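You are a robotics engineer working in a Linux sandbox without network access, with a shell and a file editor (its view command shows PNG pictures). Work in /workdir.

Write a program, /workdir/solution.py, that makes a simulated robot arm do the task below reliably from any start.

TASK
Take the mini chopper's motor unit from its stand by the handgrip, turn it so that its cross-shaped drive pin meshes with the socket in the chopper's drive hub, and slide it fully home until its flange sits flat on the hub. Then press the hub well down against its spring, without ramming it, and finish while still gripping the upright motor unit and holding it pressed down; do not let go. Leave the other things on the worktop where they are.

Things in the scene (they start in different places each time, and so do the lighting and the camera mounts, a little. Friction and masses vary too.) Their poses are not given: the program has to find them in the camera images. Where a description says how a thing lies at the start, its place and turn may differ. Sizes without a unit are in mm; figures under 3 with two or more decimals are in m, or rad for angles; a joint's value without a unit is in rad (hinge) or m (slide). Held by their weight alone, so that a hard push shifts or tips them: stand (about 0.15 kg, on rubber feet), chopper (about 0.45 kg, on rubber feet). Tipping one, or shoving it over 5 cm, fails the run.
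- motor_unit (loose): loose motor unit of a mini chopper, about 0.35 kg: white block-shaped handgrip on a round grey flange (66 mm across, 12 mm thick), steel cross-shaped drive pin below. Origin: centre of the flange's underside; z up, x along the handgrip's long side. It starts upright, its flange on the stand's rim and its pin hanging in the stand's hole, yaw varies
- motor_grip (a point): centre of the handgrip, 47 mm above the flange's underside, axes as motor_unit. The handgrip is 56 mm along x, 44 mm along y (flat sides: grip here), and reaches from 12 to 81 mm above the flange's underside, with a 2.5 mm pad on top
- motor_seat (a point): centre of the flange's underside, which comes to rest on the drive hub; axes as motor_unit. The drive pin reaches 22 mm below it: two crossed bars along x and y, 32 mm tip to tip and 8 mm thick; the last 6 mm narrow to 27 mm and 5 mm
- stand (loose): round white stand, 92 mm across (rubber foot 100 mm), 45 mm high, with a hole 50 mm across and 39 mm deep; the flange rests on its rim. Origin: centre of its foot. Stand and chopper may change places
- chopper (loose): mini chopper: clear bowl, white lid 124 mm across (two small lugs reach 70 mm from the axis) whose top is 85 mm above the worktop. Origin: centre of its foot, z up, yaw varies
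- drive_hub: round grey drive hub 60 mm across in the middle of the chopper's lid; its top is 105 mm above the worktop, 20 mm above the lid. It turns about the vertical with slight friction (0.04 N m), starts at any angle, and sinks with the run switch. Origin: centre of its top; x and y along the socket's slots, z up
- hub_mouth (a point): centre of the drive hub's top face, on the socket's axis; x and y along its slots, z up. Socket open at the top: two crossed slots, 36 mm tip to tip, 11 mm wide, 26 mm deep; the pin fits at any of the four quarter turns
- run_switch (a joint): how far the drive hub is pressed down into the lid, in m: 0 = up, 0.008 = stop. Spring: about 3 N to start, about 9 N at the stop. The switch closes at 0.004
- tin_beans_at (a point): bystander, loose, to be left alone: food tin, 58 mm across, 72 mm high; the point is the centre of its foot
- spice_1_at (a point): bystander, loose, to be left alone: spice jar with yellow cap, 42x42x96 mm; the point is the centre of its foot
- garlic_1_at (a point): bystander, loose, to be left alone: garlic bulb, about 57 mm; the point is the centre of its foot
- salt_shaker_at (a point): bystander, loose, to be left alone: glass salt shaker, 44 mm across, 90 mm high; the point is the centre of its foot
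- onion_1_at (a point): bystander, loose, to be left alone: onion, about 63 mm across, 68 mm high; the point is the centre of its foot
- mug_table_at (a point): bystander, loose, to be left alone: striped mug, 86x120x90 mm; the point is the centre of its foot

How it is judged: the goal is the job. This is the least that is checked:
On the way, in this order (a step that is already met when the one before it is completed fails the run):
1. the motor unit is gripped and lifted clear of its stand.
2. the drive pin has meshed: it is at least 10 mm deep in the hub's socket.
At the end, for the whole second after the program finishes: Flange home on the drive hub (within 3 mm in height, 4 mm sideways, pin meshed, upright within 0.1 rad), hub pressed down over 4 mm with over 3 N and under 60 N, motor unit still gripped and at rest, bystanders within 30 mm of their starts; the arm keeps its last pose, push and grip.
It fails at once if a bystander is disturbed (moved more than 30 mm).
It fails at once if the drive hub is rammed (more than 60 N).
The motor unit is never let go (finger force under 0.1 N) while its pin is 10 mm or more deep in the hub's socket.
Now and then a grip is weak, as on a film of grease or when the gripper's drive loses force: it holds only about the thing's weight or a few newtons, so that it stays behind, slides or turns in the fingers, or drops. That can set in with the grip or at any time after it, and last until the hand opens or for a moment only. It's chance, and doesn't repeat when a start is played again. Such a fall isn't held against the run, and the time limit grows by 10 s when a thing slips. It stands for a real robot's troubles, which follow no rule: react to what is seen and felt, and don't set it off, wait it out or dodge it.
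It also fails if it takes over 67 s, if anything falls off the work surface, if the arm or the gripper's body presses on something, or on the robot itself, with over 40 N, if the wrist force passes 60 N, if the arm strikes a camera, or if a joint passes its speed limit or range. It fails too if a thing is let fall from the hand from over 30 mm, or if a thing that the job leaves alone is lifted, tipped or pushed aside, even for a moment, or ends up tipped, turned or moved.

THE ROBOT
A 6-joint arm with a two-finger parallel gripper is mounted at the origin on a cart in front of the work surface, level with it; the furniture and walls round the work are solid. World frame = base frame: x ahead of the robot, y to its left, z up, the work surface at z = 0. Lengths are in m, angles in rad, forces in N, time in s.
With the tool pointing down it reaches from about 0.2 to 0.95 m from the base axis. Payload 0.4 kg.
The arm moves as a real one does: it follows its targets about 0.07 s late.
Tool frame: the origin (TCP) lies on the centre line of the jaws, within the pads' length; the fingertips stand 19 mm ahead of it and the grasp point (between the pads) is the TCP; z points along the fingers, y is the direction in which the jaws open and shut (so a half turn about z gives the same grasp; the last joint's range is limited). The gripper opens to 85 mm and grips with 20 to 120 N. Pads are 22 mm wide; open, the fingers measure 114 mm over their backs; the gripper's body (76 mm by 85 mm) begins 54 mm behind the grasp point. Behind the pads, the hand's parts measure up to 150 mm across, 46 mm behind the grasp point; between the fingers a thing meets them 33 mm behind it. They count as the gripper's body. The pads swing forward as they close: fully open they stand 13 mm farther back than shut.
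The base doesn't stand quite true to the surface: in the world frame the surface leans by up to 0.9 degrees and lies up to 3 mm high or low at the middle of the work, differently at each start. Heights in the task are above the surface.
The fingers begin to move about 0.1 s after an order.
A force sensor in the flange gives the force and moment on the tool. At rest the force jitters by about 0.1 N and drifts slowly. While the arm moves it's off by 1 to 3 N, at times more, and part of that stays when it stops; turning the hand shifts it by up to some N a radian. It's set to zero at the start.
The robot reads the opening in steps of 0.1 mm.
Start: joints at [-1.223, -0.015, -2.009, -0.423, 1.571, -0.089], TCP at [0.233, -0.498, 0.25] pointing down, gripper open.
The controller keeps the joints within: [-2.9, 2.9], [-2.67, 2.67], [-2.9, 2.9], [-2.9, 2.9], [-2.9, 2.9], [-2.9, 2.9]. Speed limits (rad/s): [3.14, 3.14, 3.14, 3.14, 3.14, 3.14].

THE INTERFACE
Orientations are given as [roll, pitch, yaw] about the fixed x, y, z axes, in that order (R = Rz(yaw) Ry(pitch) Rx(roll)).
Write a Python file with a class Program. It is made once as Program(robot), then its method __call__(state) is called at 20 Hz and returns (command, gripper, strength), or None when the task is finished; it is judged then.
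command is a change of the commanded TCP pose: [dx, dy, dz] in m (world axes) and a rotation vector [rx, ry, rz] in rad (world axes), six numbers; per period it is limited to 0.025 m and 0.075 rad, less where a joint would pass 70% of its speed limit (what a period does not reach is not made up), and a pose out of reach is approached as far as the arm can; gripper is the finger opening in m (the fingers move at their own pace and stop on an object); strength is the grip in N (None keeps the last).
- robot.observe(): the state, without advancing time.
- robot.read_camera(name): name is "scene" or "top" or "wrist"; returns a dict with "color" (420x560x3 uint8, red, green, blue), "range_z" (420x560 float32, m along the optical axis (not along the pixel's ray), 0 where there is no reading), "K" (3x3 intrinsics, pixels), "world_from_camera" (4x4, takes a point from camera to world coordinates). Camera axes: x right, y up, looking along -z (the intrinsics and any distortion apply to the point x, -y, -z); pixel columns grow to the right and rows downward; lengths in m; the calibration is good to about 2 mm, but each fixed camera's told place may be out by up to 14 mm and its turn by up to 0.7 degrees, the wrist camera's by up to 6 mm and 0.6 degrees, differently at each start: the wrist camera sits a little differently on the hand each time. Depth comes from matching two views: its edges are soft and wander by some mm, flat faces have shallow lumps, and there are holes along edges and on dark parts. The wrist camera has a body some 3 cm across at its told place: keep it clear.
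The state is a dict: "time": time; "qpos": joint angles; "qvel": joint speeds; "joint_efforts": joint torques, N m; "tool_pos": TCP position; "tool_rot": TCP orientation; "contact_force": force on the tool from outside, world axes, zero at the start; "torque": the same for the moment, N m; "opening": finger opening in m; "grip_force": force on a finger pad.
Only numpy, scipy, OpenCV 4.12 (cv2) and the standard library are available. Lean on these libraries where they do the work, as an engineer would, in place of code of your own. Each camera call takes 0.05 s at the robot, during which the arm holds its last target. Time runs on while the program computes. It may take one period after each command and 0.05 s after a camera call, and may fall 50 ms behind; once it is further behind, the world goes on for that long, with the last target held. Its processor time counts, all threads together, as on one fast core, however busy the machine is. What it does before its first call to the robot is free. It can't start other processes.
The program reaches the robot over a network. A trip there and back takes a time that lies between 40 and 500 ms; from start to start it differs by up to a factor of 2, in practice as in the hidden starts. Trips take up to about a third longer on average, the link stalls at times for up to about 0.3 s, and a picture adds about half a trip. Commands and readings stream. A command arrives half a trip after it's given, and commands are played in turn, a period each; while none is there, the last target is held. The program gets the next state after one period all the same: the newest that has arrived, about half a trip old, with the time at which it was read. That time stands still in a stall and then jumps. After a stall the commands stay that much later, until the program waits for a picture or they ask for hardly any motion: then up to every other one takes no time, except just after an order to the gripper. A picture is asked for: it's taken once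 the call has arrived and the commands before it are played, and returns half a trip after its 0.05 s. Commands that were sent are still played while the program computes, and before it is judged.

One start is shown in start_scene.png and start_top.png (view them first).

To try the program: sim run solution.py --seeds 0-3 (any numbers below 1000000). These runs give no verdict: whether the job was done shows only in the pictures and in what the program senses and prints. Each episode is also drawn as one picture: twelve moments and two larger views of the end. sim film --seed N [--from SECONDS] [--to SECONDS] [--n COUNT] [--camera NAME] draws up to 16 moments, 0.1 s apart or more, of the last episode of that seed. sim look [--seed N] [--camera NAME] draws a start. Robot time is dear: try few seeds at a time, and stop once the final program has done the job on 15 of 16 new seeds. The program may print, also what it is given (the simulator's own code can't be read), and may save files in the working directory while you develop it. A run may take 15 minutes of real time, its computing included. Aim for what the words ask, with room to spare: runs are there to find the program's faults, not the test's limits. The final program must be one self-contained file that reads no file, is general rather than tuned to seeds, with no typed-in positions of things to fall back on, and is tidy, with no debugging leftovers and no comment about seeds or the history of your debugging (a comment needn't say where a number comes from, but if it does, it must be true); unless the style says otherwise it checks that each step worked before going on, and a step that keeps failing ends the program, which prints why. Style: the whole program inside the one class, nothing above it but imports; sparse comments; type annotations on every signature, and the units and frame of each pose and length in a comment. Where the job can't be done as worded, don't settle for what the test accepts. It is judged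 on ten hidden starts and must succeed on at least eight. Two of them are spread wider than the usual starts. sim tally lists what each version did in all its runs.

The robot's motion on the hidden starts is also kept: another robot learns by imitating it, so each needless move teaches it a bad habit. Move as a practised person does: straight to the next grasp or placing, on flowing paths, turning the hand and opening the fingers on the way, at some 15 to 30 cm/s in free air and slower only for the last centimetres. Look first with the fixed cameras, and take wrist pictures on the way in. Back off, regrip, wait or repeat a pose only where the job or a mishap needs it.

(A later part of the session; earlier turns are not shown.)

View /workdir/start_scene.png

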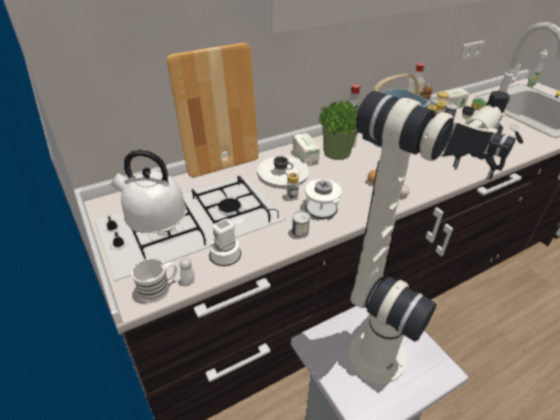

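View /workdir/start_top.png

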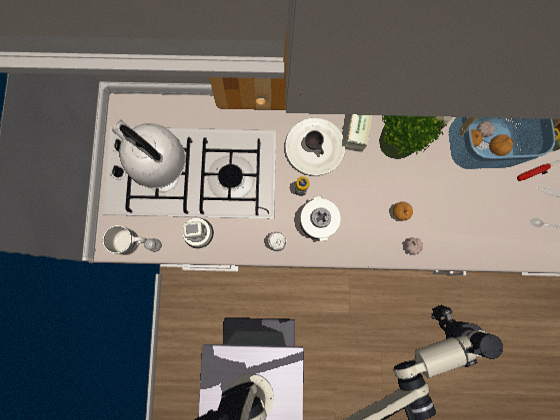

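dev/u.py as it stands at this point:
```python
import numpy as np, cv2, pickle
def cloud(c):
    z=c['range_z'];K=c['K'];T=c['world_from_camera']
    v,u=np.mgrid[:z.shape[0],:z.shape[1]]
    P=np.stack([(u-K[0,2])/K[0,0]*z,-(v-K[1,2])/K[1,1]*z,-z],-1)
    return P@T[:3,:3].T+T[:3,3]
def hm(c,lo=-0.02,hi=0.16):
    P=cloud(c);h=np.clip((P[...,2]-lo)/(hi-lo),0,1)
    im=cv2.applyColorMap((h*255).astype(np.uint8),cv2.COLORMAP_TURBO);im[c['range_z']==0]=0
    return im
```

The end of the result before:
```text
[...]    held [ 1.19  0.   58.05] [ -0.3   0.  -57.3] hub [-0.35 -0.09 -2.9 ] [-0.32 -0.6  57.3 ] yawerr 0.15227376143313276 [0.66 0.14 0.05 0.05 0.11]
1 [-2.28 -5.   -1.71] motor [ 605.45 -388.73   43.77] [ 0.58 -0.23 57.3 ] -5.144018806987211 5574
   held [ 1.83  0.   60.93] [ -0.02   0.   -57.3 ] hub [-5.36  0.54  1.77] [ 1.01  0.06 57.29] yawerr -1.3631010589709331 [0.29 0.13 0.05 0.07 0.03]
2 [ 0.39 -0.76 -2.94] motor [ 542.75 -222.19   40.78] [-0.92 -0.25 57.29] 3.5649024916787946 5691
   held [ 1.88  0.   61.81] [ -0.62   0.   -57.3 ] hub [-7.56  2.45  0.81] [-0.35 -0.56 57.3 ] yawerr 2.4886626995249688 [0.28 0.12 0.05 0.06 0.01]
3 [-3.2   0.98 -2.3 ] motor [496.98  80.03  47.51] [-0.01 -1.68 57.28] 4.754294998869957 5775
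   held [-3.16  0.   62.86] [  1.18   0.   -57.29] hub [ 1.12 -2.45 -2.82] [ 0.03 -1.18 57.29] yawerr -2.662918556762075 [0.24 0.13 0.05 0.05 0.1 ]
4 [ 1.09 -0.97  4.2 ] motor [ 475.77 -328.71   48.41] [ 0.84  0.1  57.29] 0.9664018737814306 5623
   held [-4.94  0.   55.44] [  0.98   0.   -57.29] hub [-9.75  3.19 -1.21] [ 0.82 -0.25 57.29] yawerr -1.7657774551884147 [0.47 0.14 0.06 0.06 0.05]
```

```bash
cd /workdir/dev; cat > wrap.txt <<'E'

import pickle, os, time as _t
Base = Program
class _Rec:
    def __init__(s, r, o): s.r=r; s.o=o
    def observe(s): return s.r.observe()
    def read_camera(s, n):
        c=s.r.read_camera(n); c['name']=n; c['s']=s.r.observe(); c['i']=len(s.o.log); s.o.pics.append(c); return c
class Program(Base):
    def __init__(s, r):
        s.log=[]; s.pics=[]; s.ev=[]
        super().__init__(_Rec(r, s))
    def where(s):
        g=s.script; n=[]
        while g is not None and g.gi_frame is not None:
            n.append(g.gi_code.co_name); g=g.gi_yieldfrom
        return '/'.join(n[1:])
    def find_held_motor(s,p,t):
        h=super().find_held_motor(p,t)
        print(f"t={s.state['time']:.1f} held", None if h is None else (np.round(h[:3,3]*1000,1), round(h[0,2]*57.3,1)), 'grip', round(s.state['grip_force'],1)); return h
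    def __call__(s, st):
        try: out=super().__call__(st)
        except Exception:
            import traceback; traceback.print_exc(file=__import__('sys').stdout); out=None
        s.log.append((st,s.target.copy(),s.where(),s.opening))
        if out is None or st['time']>66 and len(s.log)%100==0:
            name=f"/workdir/data/r{int(_t.time()*100)%10**8}.pkl"
            pickle.dump((s.log,s.pics),open(name,'wb')); print(name)
        return out
E
cat > go.sh <<'E'
cd /workdir; cat solution.py dev/wrap.txt $2 > dev/dbg.py; sim run dev/dbg.py --seeds $1
E
cat > show.py <<'E'
import sys,pickle,numpy as np
np.set_printoptions(precision=1,suppress=True,linewidth=200)
log,pics=pickle.load(open(sys.argv[1],'rb'));a=float(sys.argv[2]);b=float(sys.argv[3]);st=int(sys.argv[4]) if len(sys.argv)>4 else 1
for i,(s,T,w,o) in enumerate(log):
    if a<=s['time']<=b and i%st==0: print(i,w,round(s['time'],2),T[:3,3]*1000,(s['tool_pos']-T[:3,3])*1000,s['contact_force'],round(s['opening']*1000,1),round(s['grip_force'],1))
E
bash go.sh 0-3
```

```text
seed 0: ran (8.54 s, 0.28 s of it while the program computed)
  peaks (forces smoothed over 0.04 s; joint_speed as a share of its limit): {'wrist_N': 4.82, 'joint_speed': 0.31}
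  printed:
    The motor unit is not in the hand.
    Giving up: lost
    /workdir/data/r21718039.pkl
seed 1: ran (13.59 s, 0.49 s of it while the program computed)
  peaks (forces smoothed over 0.04 s; joint_speed as a share of its limit): {'wrist_N': 20.95, 'joint_speed': 0.22}
  printed:
    t=8.3 held (array([ 1.2,  0. , 53.1]), np.float64(0.3)) grip 81.6
    t=11.6 held (array([ 1.2,  0. , 53. ]), np.float64(0.4)) grip 83.3
    Done: hub pressed 8.1 mm with 21 N.
    /workdir/data/r21695836.pkl
seed 2: ran (14.01 s, 0.47 s of it while the program computed)
  peaks (forces smoothed over 0.04 s; joint_speed as a share of its limit): {'wrist_N': 10.16, 'joint_speed': 0.37}
  printed:
    t=8.3 held (array([-1.8,  0. , 53.2]), np.float64(0.9)) grip 81.5
    t=11.3 held (array([-2. ,  0. , 59.9]), np.float64(0.6)) grip 85.4
    t=12.2 held (array([-2. ,  0. , 59.9]), np.float64(0.7)) grip 85.9
    Done: hub pressed 7.4 mm with 13 N.
    /workdir/data/r21695920.pkl
seed 3: ran (13.47 s, 0.51 s of it while the program computed)
  peaks (forces smoothed over 0.04 s; joint_speed as a share of its limit): {'wrist_N': 15.17, 'joint_speed': 0.22}
  printed:
    t=8.0 held (array([ 1.5,  0. , 53. ]), np.float64(0.3)) grip 82.1
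    t=11.4 held (array([ 1.4,  0. , 53. ]), np.float64(0.3)) grip 82.6
    Done: hub pressed 7.9 mm with 17 N.
    /workdir/data/r21695743.pkl
seed 0 drawn, picture: /workdir/pics/film_15_0.png
seed 1 drawn, picture: /workdir/pics/film_15_1.png
seed 2 drawn, picture: /workdir/pics/film_15_2.png
seed 3 drawn, picture: /workdir/pics/film_15_3.png
4 run
```

```bash
cd /workdir/dev; python3 show.py ../data/r21718039.pkl 4.8 9; echo; python3 show.py ../data/r21695920.pkl 7.5 14; echo;  python3 show.py ../data/r21695836.pkl 9 14 2
```

View /workdir/pics/film_15_0.png

```text
66 grasp/glide 4.8 [499.5  76.1 163.7] [ 4.5 -4.1 28.4] [-5.1 -0.4  0.2] 72.0 0.0
67 grasp/glide 4.85 [498.9  76.6 155.6] [ 5.2 -4.6 36.4] [-5.  -0.8  0.4] 72.0 0.0
68 grasp/glide 4.9 [498.4  77.  147.5] [ 5.7 -5.  43.7] [-4.8 -0.7  0.8] 72.0 0.0
69 grasp/glide 4.94 [498.   77.4 139.4] [ 5.9 -5.4 50.4] [-4.6 -0.3  1.2] 72.0 0.0
70 grasp/glide 5.0 [497.7  77.7 131.3] [ 5.5 -5.4 54.8] [-4.7 -1.1  1. ] 72.0 0.0
71 grasp/glide 5.05 [497.5  77.9 123.6] [ 5.  -5.4 57.8] [-4.9 -1.2  1. ] 72.0 0.0
72 grasp/glide 5.1 [497.3  78.1 116.8] [ 4.2 -5.1 58.5] [-6.4 -0.5 -0. ] 72.0 0.0
73 grasp/glide 5.15 [497.2  78.3 111.2] [ 3.4 -4.7 57. ] [-7.3 -1.5 -0.2] 72.0 0.0
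74 grasp/glide 5.2 [497.2  78.4 107. ] [ 2.6 -4.3 53.3] [-5.1 -2.  -0.1] 72.0 0.0
75 grasp/glide 5.21 [497.1  78.4 104.1] [ 2.5 -4.3 54.8] [-5.  -2.   0.2] 72.0 0.0
76 grasp/glide 5.26 [497.1  78.5 102.5] [ 1.8 -3.9 48.2] [-4.9 -1.9  1.2] 72.0 0.0
77 grasp/glide 5.34 [497.1  78.5 101.9] [ 1.  -3.2 35.2] [-5.5 -0.7  1.1] 72.0 0.0
78 grasp/glide 5.4 [497.1  78.5 101.8] [ 0.5 -2.7 25.9] [-6.  -0.2 -0.9] 72.0 0.0
79 grasp/close 5.45 [497.1  78.5 101.8] [ 0.1 -2.3 18.4] [-5.8 -1.   0.9] 72.0 0.0
80 grasp/close 5.49 [497.1  78.5 101.8] [-0.2 -2.1 12.9] [-5.6 -1.7  1. ] 72.0 0.0
81 grasp/close 5.54 [497.1  78.5 101.8] [-0.4 -1.8  7.4] [-5.5 -0.9  0.8] 72.0 0.0
82 grasp/close 5.58 [497.1  78.5 101.8] [-0.5 -1.6  3.9] [-6.1 -1.   0.6] 72.0 0.0
83 grasp/close 5.63 [497.1  78.5 101.8] [-0.4 -1.4  1.2] [-6.4 -0.5  0.2] 72.0 0.0
84 grasp/close 5.68 [497.1  78.5 101.8] [-0.3 -1.4 -0.3] [-5.3 -1.   0.8] 72.0 0.0
85 grasp/close 5.71 [497.1  78.5 101.8] [-0.2 -1.4 -0.7] [-5.2 -1.6  0.6] 72.0 0.0
86 grasp/close 5.76 [497.1  78.5 101.8] [ 0.  -1.4 -0.8] [-5.2 -1.3  0.7] 72.0 0.0
87 grasp/close 5.84 [497.1  78.5 101.8] [ 0.2 -1.5 -0.7] [-5.2 -1.1  0.7] 70.6 0.0
88 grasp/close 5.91 [497.1  78.5 101.8] [ 0.2 -1.6 -0.7] [-5.4 -0.9  0.6] 61.5 0.0
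89 grasp/close 5.94 [497.1  78.5 101.8] [ 0.2 -1.7 -0.7] [-5.3 -1.   0.5] 56.6 0.0
90 grasp/close 5.99 [497.1  78.5 101.8] [ 0.2 -1.7 -0.7] [-5.3 -0.7  0.5] 49.1 0.0
91 carry/glide 6.05 [497.1  78.5 101.9] [ 0.5 -1.1 -0.5] [-3.4 -0.3  1.2] 43.3 81.2
92 carry/glide 6.1 [497.1  78.5 102.6] [ 0.5 -1.1 -1.2] [-4.8 -0.1  2.2] 43.3 81.9
93 carry/glide 6.15 [497.1  78.5 104.5] [ 0.5 -1.1 -3.1] [-4.6 -0.5  2.3] 43.3 81.8
94 carry/glide 6.19 [497.1  78.5 108. ] [ 0.5 -1.1 -6.5] [-4.7 -0.7  2. ] 43.3 81.8
95 carry/glide 6.25 [497.1  78.5 113.1] [  0.5  -1.1 -11.7] [-4.6 -0.5  2.2] 43.3 81.8
96 carry/glide 6.3 [497.1  78.5 120.1] [  0.5  -1.1 -18.7] [-4.6 -0.6  2.1] 43.3 81.8
97 carry/glide 6.35 [497.1  78.5 128.9] [  0.5  -1.1 -27.4] [-4.4 -0.4  2.3] 43.3 81.8
98 carry/glide 6.4 [497.1  78.5 139.2] [  0.5  -1.1 -37.7] [-4.5 -0.6  2.1] 43.3 81.8
99 carry/glide 6.44 [497.1  78.5 150.7] [  0.5  -1.1 -49.3] [-3.8 -0.3  2.5] 43.3 81.8
100 carry/glide 6.49 [497.1  78.5 162.9] [ -0.2  -1.2 -61.5] [-4.4 -0.3  0.3] 43.3 81.6
101 carry/glide 6.53 [497.1  78.4 175.3] [ -1.7  -1.4 -73.7] [-5.9 -1.6 -3.8] 43.3 81.1
102 carry/glide 6.58 [497.6  76.3 187.4] [ -3.8   0.2 -84.4] [-6.2 -1.5 -5. ] 43.4 59.0
103 carry/glide 6.65 [498.7  70.6 198.2] [ -5.8   5.9 -88.9] [-4.9 -1.4 -4.9] 43.6 42.8
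104 carry/glide 6.7 [500.5  61.2 206. ] [ -7.4  15.3 -89. ] [-3.6 -0.8 -3.6] 43.6 41.8
105 carry/glide 6.74 [502.7  49.9 210.4] [ -9.4  26.7 -85.7] [-6.4 -1.  -3.2] 43.6 34.8
106 carry/glide 6.79 [505.1  38.  212.3] [-10.5  38.7 -78. ] [-5.1 -1.4 -2.1] 43.5 19.6
107 carry/glide 6.82 [507.4  25.8 212.6] [-12.9  51.1 -73.7] [-5.  -1.2 -2.5] 43.5 14.6
108 carry/glide 6.87 [509.8  13.7 212.6] [-15.3  63.1 -62.7] [-5.7 -0.4  0.7] 40.6 0.0
109  6.95 [509.8  13.7 212.6] [-14.1  63.  -41.2] [-5.9 -0.8  1. ] 27.4 0.0

125 carry/glide 7.53 [ 529.8 -193.7  211.4] [-14.3  82.6  -3.5] [-0.6 -1.2 -3.1] 43.3 81.5
126 carry/glide 7.61 [ 530.6 -198.9  210.8] [-12.4  69.4  -2.9] [-0.4 -1.4 -1.6] 43.3 81.5
127 carry/glide 7.66 [ 531.  -202.3  210. ] [-11.1  60.5  -2.1] [ 0.5 -1.3 -3.4] 43.3 81.5
128 carry/glide 7.7 [ 531.3 -204.   209.3] [-9.9 52.1 -1.3] [-0.7 -0.4 -4.2] 43.3 81.5
129 carry/glide 7.76 [ 531.3 -204.5  208.7] [-8.2 38.6 -0.8] [-2.8 -0.7 -4.2] 43.3 81.5
130 carry/glide 7.81 [ 531.3 -204.5  208.6] [-7.1 27.2 -0.8] [-2.3 -1.7 -2.9] 43.3 81.5
131 install/insert/glide 7.85 [ 531.  -204.3  206.8] [-6.3 17.9  0.6] [-2.7 -4.2 -3.9] 43.3 81.5
132 install/insert/glide 8.38 [ 530.8 -204.8  206.8] [0.8 1.3 0.4] [-1.5 -1.2 -3.7] 43.3 81.5
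133 install/insert/glide 8.44 [ 530.4 -206.2  206.7] [1.2 2.3 0.6] [-0.6 -1.6 -3.7] 43.3 81.5
134 install/insert/glide 8.5 [ 529.7 -208.6  206.6] [2.1 4.9 0.8] [-0.5 -1.3 -3.8] 43.3 81.5
135 install/insert/glide 8.55 [ 528.7 -212.1  206.3] [3.1 8.3 1.1] [-0.8 -1.3 -3.9] 43.3 81.5
136 install/insert/glide 8.59 [ 527.5 -216.5  205.9] [ 4.3 12.5  1.5] [-0.9 -1.5 -4. ] 43.3 81.5
137 install/insert/glide 8.64 [ 526.  -221.5  205.3] [ 5.8 17.5  2.2] [-0.8 -1.7 -3.8] 43.3 81.5
138 install/insert/glide 8.68 [ 524.5 -226.7  204.5] [ 7.3 22.6  3. ] [-0.8 -1.3 -3.7] 43.3 81.4
139 install/insert/glide 8.74 [ 523.  -231.9  203.4] [ 8.8 27.3  4.1] [-0.2 -0.6 -4.2] 43.3 81.4
140 install/insert/glide 8.79 [ 521.5 -237.   201.9] [ 9.8 30.7  5.4] [-0.3 -0.9 -3.1] 43.3 81.4
141 install/insert/glide 8.84 [ 520.1 -242.   200.1] [10.4 32.7  7.1] [-1.  -0.6 -2.5] 43.3 81.6
142 install/insert/glide 8.89 [ 518.7 -246.6  197.7] [10.6 33.3  9.2] [-0.6 -0.2 -3.3] 43.3 81.6
143 install/insert/glide 8.93 [ 517.6 -250.3  194.9] [10.5 33.  11.7] [-0.8  0.2 -3.5] 43.8 29.5
144 install/insert/glide 8.99 [ 516.9 -252.9  191.8] [ 9.8 29.2 14.4] [-1.9 -0.8 -1.1] 43.8 22.6
145 install/insert/glide 9.04 [ 516.4 -254.4  189. ] [ 8.2 25.3 15.7] [-1.4 -0.8 -3.4] 43.1 84.7
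146 install/insert/glide 9.09 [ 516.2 -255.   186.6] [ 6.8 20.5 16.8] [-1.1 -1.2 -3.3] 43.1 84.7
147 install/insert/glide 9.13 [ 516.1 -255.3  184.8] [ 5.7 16.3 17.5] [-0.7 -2.2 -4.1] 43.1 84.7
148 install/insert/glide 9.19 [ 516.1 -255.3  183.4] [ 3.9 10.5 16.9] [-0.3 -0.6 -4.1] 43.1 84.7
149 install/insert 9.23 [ 516.1 -255.3  183.4] [ 2.9  6.5 15.2] [-0.3 -0.2 -4. ] 43.1 84.7
150 install/insert 9.28 [ 516.1 -255.3  183.4] [ 2.   2.  13.1] [-0.5 -1.5 -3.5] 43.1 84.7
151 install/insert 9.33 [ 516.1 -255.3  183.4] [ 1.2 -2.3 11.2] [ 0.1 -1.4 -3. ] 43.1 84.7
152 install/insert 9.38 [ 516.1 -255.3  183.1] [ 1.1 -3.8  9.6] [-0.5 -1.4 -2.3] 43.1 84.7
153 install/insert 9.43 [ 516.1 -255.3  182.3] [ 1.  -3.9  7.3] [-0.1 -0.6 -2.5] 43.1 84.7
154 install/insert 9.49 [ 516.1 -255.3  181. ] [ 0.8 -3.3  5.8] [-1.  -1.7 -3.5] 43.1 84.7
155 install/insert 9.54 [ 516.1 -255.2  179.5] [ 0.8 -2.4  5.7] [-1.1 -2.  -4.2] 43.1 84.7
156 install/insert 9.59 [ 516.1 -255.2  178. ] [ 1.  -1.6  6.7] [-1.5 -1.8 -3.4] 43.1 84.7
157 install/insert 9.62 [ 516.1 -255.2  177. ] [ 1.1 -1.4  7.8] [-1.5 -1.6 -3.1] 43.1 84.7
158 install/insert 9.62 [ 516.1 -255.2  176.2] [ 1.1 -1.4  8.5] [-1.5 -1.6 -3.1] 43.1 84.7
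159 install/insert 9.71 [ 516.1 -255.2  175.6] [ 1.4 -0.6  9. ] [-0.9 -1.6 -2.9] 43.1 84.7
160 install/insert 9.75 [ 516.1 -255.2  175.1] [ 1.3 -0.9  9.2] [-0.9 -1.5 -2.7] 43.1 84.7
161 install/insert 9.85 [ 516.1 -255.1  174.2] [ 1.2 -0.3  8.1] [-0.8 -0.6 -3.7] 43.1 84.7
162 install/insert 9.89 [ 516.1 -255.1  173.4] [ 1.1 -0.3  8.3] [-0.9 -0.9 -3.6] 43.1 84.7
163 install/insert 9.94 [ 516.1 -255.1  172.5] [ 1.1 -0.6  8.2] [-1.1 -1.9 -3.4] 43.1 84.7
164 install/insert 9.97 [ 516.1 -255.1  171.5] [ 1.1 -0.6  8.1] [-0.5 -2.1 -2.8] 43.1 84.7
165 install/insert 10.03 [ 516.1 -255.1  170.3] [ 0.8 -0.4  7.6] [-1.2 -0.5 -2.8] 43.1 84.7
166 install/insert 10.08 [ 516.1 -255.1  169.2] [ 0.7 -0.4  7.7] [-0.9 -1.1 -3.3] 43.1 84.7
167 install/insert 10.14 [ 516.  -255.   168.2] [ 0.7 -0.5  8. ] [-0.7 -1.1 -3.7] 43.1 84.7
168 install/insert 10.2 [ 516.  -255.   167.4] [ 0.9 -0.6  8.3] [-0.9 -1.5 -3. ] 43.1 84.7
169 install/insert 10.22 [ 516.  -255.   166.7] [ 0.9 -0.6  8.8] [-0.7 -1.3 -3. ] 43.1 84.7
170 install/insert 10.27 [ 516. -255.  166.] [ 0.8 -0.7  8.6] [-0.6 -1.6 -3.4] 43.1 84.7
171 install/insert 10.3 [ 516.  -255.   165.3] [ 0.8 -0.7  8.7] [-0.4 -1.5 -3.6] 43.1 84.7
172 install/insert 10.39 [ 516.  -255.   164.3] [ 0.7 -0.9  8. ] [-1.1 -1.  -2.9] 43.1 84.7
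173 install/insert 10.41 [ 516.  -255.   163.5] [ 0.7 -0.9  8.4] [-1.  -1.3 -2.9] 43.1 84.7
174 install/insert 10.5 [ 516.  -254.9  162.3] [ 0.5 -1.   7.5] [-1.2 -1.1 -3.2] 43.1 84.7
175 install/insert 10.54 [ 516.  -254.9  161.2] [ 0.5 -1.   7.7] [-1.  -1.  -3.4] 43.1 84.7
176 install/insert 10.6 [ 516.  -254.9  160.1] [ 0.5 -1.   7.8] [-1.1 -1.1 -3.2] 43.1 84.7
177 install/insert 10.63 [ 516.  -254.9  159.2] [ 0.5 -1.   8.2] [-0.9 -1.  -3.8] 43.1 84.7
178 install/insert 10.65 [ 516.  -254.9  158.5] [ 0.5 -1.1  8.7] [-0.4 -0.8 -3.3] 43.1 84.7
179 install/insert 10.7 [ 516.  -254.9  157.8] [ 0.5 -1.1  8.7] [-0.1 -0.1 -3. ] 43.1 84.7
180 install/insert 10.79 [ 516.  -254.9  156.9] [ 0.6 -1.1  8.2] [-0.7 -1.  -2.9] 43.1 84.7
181 install/insert 10.82 [ 516.  -254.8  156.1] [ 0.6 -1.1  8.4] [-0.8 -1.1 -2.9] 43.1 84.7
182 install/insert 10.86 [ 516.  -254.8  155.3] [ 0.6 -1.1  8.5] [-1.  -1.  -2.4] 43.1 84.7
183 install/insert 10.93 [ 516.  -254.8  154.3] [ 0.5 -1.1  7.8] [-1.2 -1.1 -1.7] 43.1 84.9
184 install/insert 10.99 [ 516.  -254.8  153.3] [ 0.8 -1.3  8.1] [-1.  -0.8 -0.3] 43.1 85.0
185 install/insert 11.02 [ 516.  -254.8  152.6] [ 0.9 -1.4  8.6] [-1.6 -0.8  0.1] 43.1 85.0
186 install/insert 11.07 [ 516.  -254.8  151.9] [ 1.  -1.4  8.6] [-1.9 -0.6  0.5] 43.1 85.1
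187 install/insert 11.12 [ 516.  -254.8  151.8] [ 1.  -1.4  8. ] [-1.8 -0.1  1.3] 43.1 85.2
188 install/insert 11.19 [ 516.  -254.8  151.7] [ 1.1 -1.4  7.1] [-1.9 -0.2  1.9] 43.1 85.2
189 install/insert 11.22 [ 516.  -254.8  151.6] [ 1.1 -1.4  6.8] [-2.   0.2  2.3] 43.1 85.3
190 install/insert 11.28 [ 516.  -254.8  151.6] [ 1.1 -1.5  5.8] [-2.5  0.6  3.4] 43.1 85.4
191 install/press/glide 11.34 [ 516.  -254.8  151.5] [ 1.1 -1.5  4.7] [-2.4 -0.   3.2] 43.1 85.4
192 install/press/glide 11.86 [ 516.  -254.8  151.4] [ 1.2 -1.6  2.4] [-2.9  0.3  6.3] 43.1 85.9
193 install/press/glide 11.91 [ 516.  -254.8  151.1] [ 1.2 -1.6  2.7] [-2.9  0.5  6.1] 43.1 85.9
194 install/press/glide 11.94 [ 516.  -254.7  150.7] [ 1.2 -1.6  3.1] [-3.   0.2  6.2] 43.1 85.9
195 install/press/glide 11.99 [ 516.  -254.7  150.3] [ 1.2 -1.6  3.4] [-3.1  0.3  6.3] 43.1 85.9
196 install/press/glide 12.06 [ 516.  -254.7  150.2] [ 1.2 -1.6  3.6] [-3.1  0.2  6.1] 43.1 85.9
197 install/press/glide 12.11 [ 516.  -254.7  150.2] [ 1.2 -1.6  3.6] [-3.   0.4  6.1] 43.1 85.9
198  12.16 [ 516.  -254.7  150.2] [ 1.3 -1.6  3.6] [-3.1  0.5  6.5] 43.1 85.9

142 install/insert/glide 9.04 [495.7  42.4 198.3] [16.9 35.   7.1] [-3.1 -0.  -4.8] 43.3 81.6
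144 install/insert/glide 9.16 [494.   38.8 192.7] [14.1 28.7 12.6] [-3.6 -0.2 -3.4] 43.3 81.6
146 install/insert/glide 9.23 [493.6  38.  188.8] [11.2 22.1 15.9] [-3.1 -0.  -3.5] 43.3 81.6
148 install/insert 9.37 [493.6  38.  187.4] [ 5.3  9.5 13.8] [-4.  -1.2 -3.6] 43.3 81.6
150 install/insert 9.47 [493.6  38.  186.9] [2.  0.8 9.2] [-3.9 -0.8 -4.8] 43.3 81.6
152 install/insert 9.57 [493.5  38.  184.8] [ 0.7 -2.4  7.5] [-3.6 -0.2 -3.2] 43.3 81.6
154 install/insert 9.66 [493.5  38.  182. ] [ 0.4 -2.2  6.8] [-3.8 -1.  -3.5] 43.3 81.6
156 install/insert 9.77 [493.5  38.  179.4] [ 0.4 -1.3  7.7] [-4.  -0.1 -3.2] 43.3 81.6
158 install/insert 9.86 [493.4  38.  178. ] [ 0.8 -1.2  8.7] [-4.1 -0.8 -3.2] 43.3 81.6
160 install/insert 9.97 [493.4  38.  176.1] [ 0.7 -0.7  7.7] [-4.4 -0.7 -4.3] 43.3 81.6
162 install/insert 10.05 [493.4  38.  173.9] [ 0.6 -0.6  7.6] [-3.1 -0.5 -3.1] 43.3 81.6
164 install/insert 10.15 [493.4  38.  171.2] [ 0.4 -0.5  7.5] [-3.5 -0.8 -3.2] 43.3 81.6
166 install/insert 10.27 [493.3  38.  169. ] [ 0.6 -0.5  7.9] [-3.3 -1.  -3.5] 43.3 81.6
168 install/insert 10.37 [493.3  38.1 167. ] [ 0.7 -0.6  8.1] [-3.5 -0.9 -3.4] 43.3 81.6
170 install/insert 10.47 [493.3  38.1 164.8] [ 0.7 -0.6  7.6] [-3.1 -0.6 -3.5] 43.3 81.6
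172 install/insert 10.57 [493.2  38.1 162.4] [ 0.5 -0.6  7.5] [-3.8 -0.3 -4.3] 43.3 81.6
174 install/insert 10.68 [493.2  38.1 160.1] [ 0.6 -0.6  7.6] [-4.  -0.8 -3.9] 43.3 81.6
176 install/insert 10.77 [493.2  38.1 158. ] [ 0.6 -0.7  7.9] [-3.9 -0.7 -3.9] 43.3 81.6
178 install/insert 10.85 [493.2  38.1 156.1] [ 0.6 -0.7  8. ] [-3.9  0.  -3.3] 43.3 81.6
180 install/insert 10.92 [493.1  38.1 154.3] [ 0.6 -0.7  8.1] [-3.3 -0.3 -3.6] 43.3 81.6
182 install/insert 11.02 [493.1  38.1 152.1] [ 0.6 -0.7  8. ] [-3.7 -0.5 -3.7] 43.3 81.6
184 install/insert 11.17 [493.1  38.1 150.2] [ 0.9 -0.6  7.3] [-5.3 -1.1 -0.7] 43.3 81.9
186 install/insert 11.27 [493.1  38.1 149.1] [ 0.9 -0.6  6.6] [-6.  -1.2  0.2] 43.3 82.0
188 install/insert 11.38 [493.   38.1 148.6] [ 0.9 -0.6  5.1] [-6.3 -0.9  2.1] 43.3 82.1
190 install/insert 11.47 [493.   38.1 148.3] [ 1.  -0.6  3.5] [-6.9 -1.3  3. ] 43.3 82.3
192 install/insert 11.57 [493.   38.1 148.2] [ 1.1 -0.6  2. ] [-10.1  -1.2   8.3] 43.3 82.9
194  11.64 [493.   38.1 148.1] [ 1.3 -0.4  2. ] [-14.   -1.5  13.1] 43.3 83.3
```

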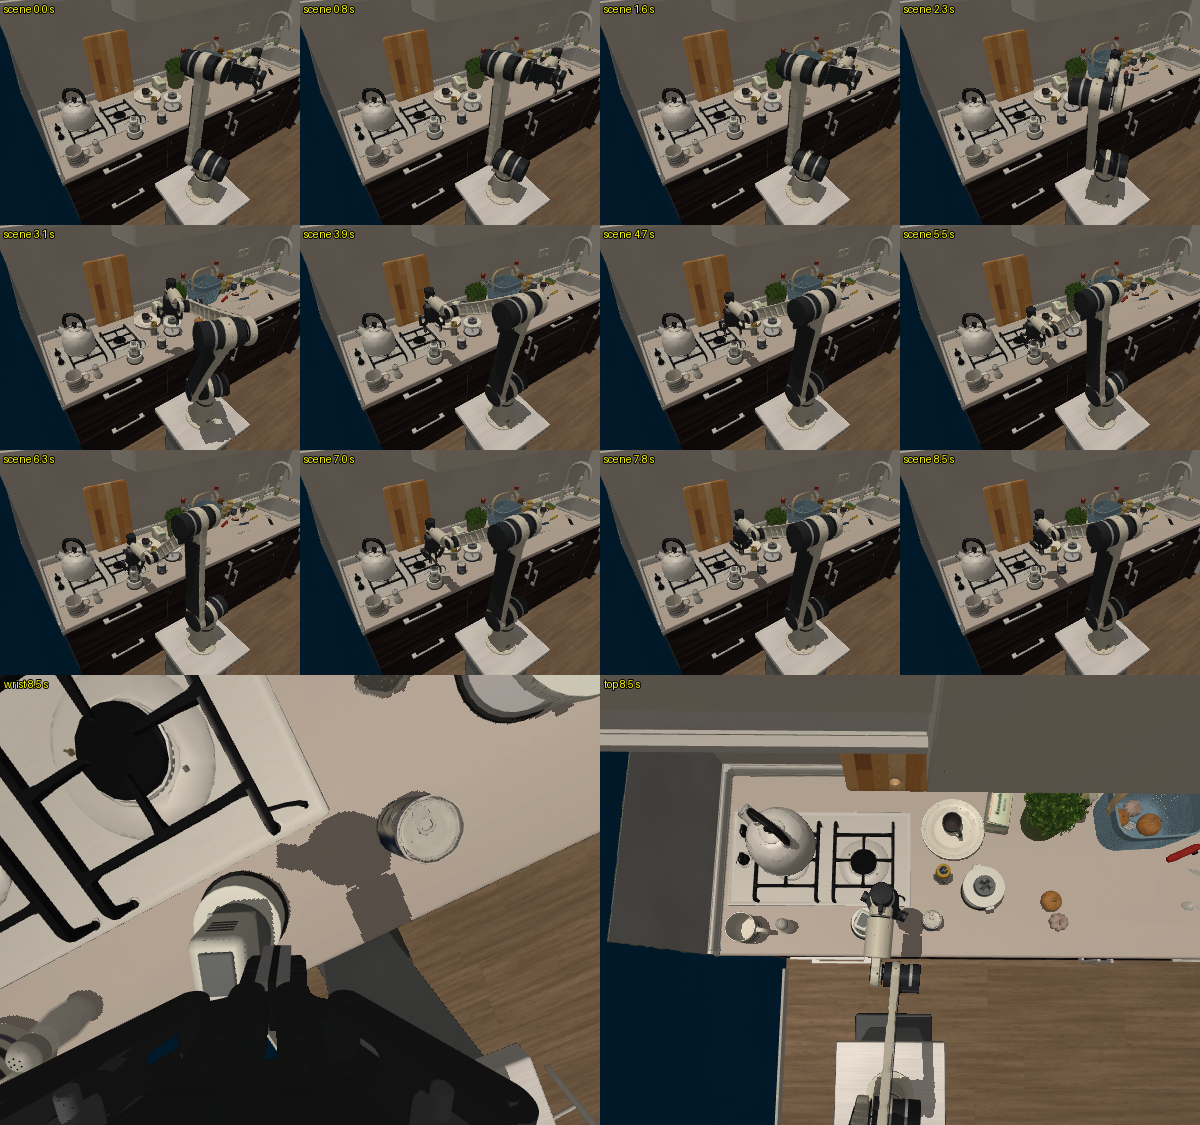

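```bash
cd /workdir/dev; cat > fk.py <<'E'
from u import *
import glob
from scipy.optimize import least_squares
Q=[];X=[]
for f in glob.glob('../data/pro*.pkl'):
    for l in pickle.load(open(f,'rb'))[0]: Q.append(l[0]['qpos']);X.append(l[0]['tool_pos'])
Q=np.array(Q);X=np.array(X)
r=X[:,0]*np.cos(Q[:,0])+X[:,1]*np.sin(Q[:,0]);l=-X[:,0]*np.sin(Q[:,0])+X[:,1]*np.cos(Q[:,0])
a=Q[:,1];b=a-Q[:,2];c=b+Q[:,3];print('sum',c.mean(),c.std())
A=np.c_[np.sin(a),np.sin(b),np.ones(len(a)),c-c.mean()];x=np.linalg.lstsq(A,r,rcond=None);print(x[0],x[1])
A=np.c_[np.cos(a),np.cos(b),np.ones(len(a)),c-c.mean()];x=np.linalg.lstsq(A,X[:,2],rcond=None);print(x[0],x[1])
print(np.polyfit(Q[:,4]-np.pi/2,l,1))
d=pickle.load(open(f'../data/cap1.pkl','rb'));q=d['s']['qpos'][0]
im=np.zeros((1200,1100,3),np.uint8)
for n,col in(('top',(255,255,0)),('scene',(0,255,255))):
    P=cloud(d[n])[d[n]['range_z']>0];P=P[(P[:,2]>0.02)&(P[:,2]<.9)&(P[:,0]<.36)&(P[:,1]<.2)]
    r=P[:,0]*np.cos(q)+P[:,1]*np.sin(q);l=-P[:,0]*np.sin(q)+P[:,1]*np.cos(q)
    for rr,ll,z in zip(r,l,P[:,2]):
        cv2.circle(im,(int(150+rr*1300),int(900-z*1300)),1,col);cv2.circle(im,(int(150+rr*1300),int(1020-ll*1300)),1,col)
for g in np.arange(0,.8,.1):
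    cv2.line(im,(int(150+g*1300),0),(int(150+g*1300),1200),(0,0,200));cv2.line(im,(0,int(900-g*1300)),(1100,int(900-g*1300)),(0,0,200))
cv2.line(im,(0,1020),(1100,1020),(0,200,0))
cv2.imwrite('a.png',im)
E
python3 fk.py
```

View /workdir/dev/a.png

```text
sum 1.5722028713125098 0.0039150138148892726
[ 0.40798022  0.42536972  0.16578642 -0.19560567] [4.61621308e-09]
[ 0.40796962  0.42535362  0.01668518 -0.1650068 ] [6.51668679e-09]
[0.19472955 0.04899   ]
```

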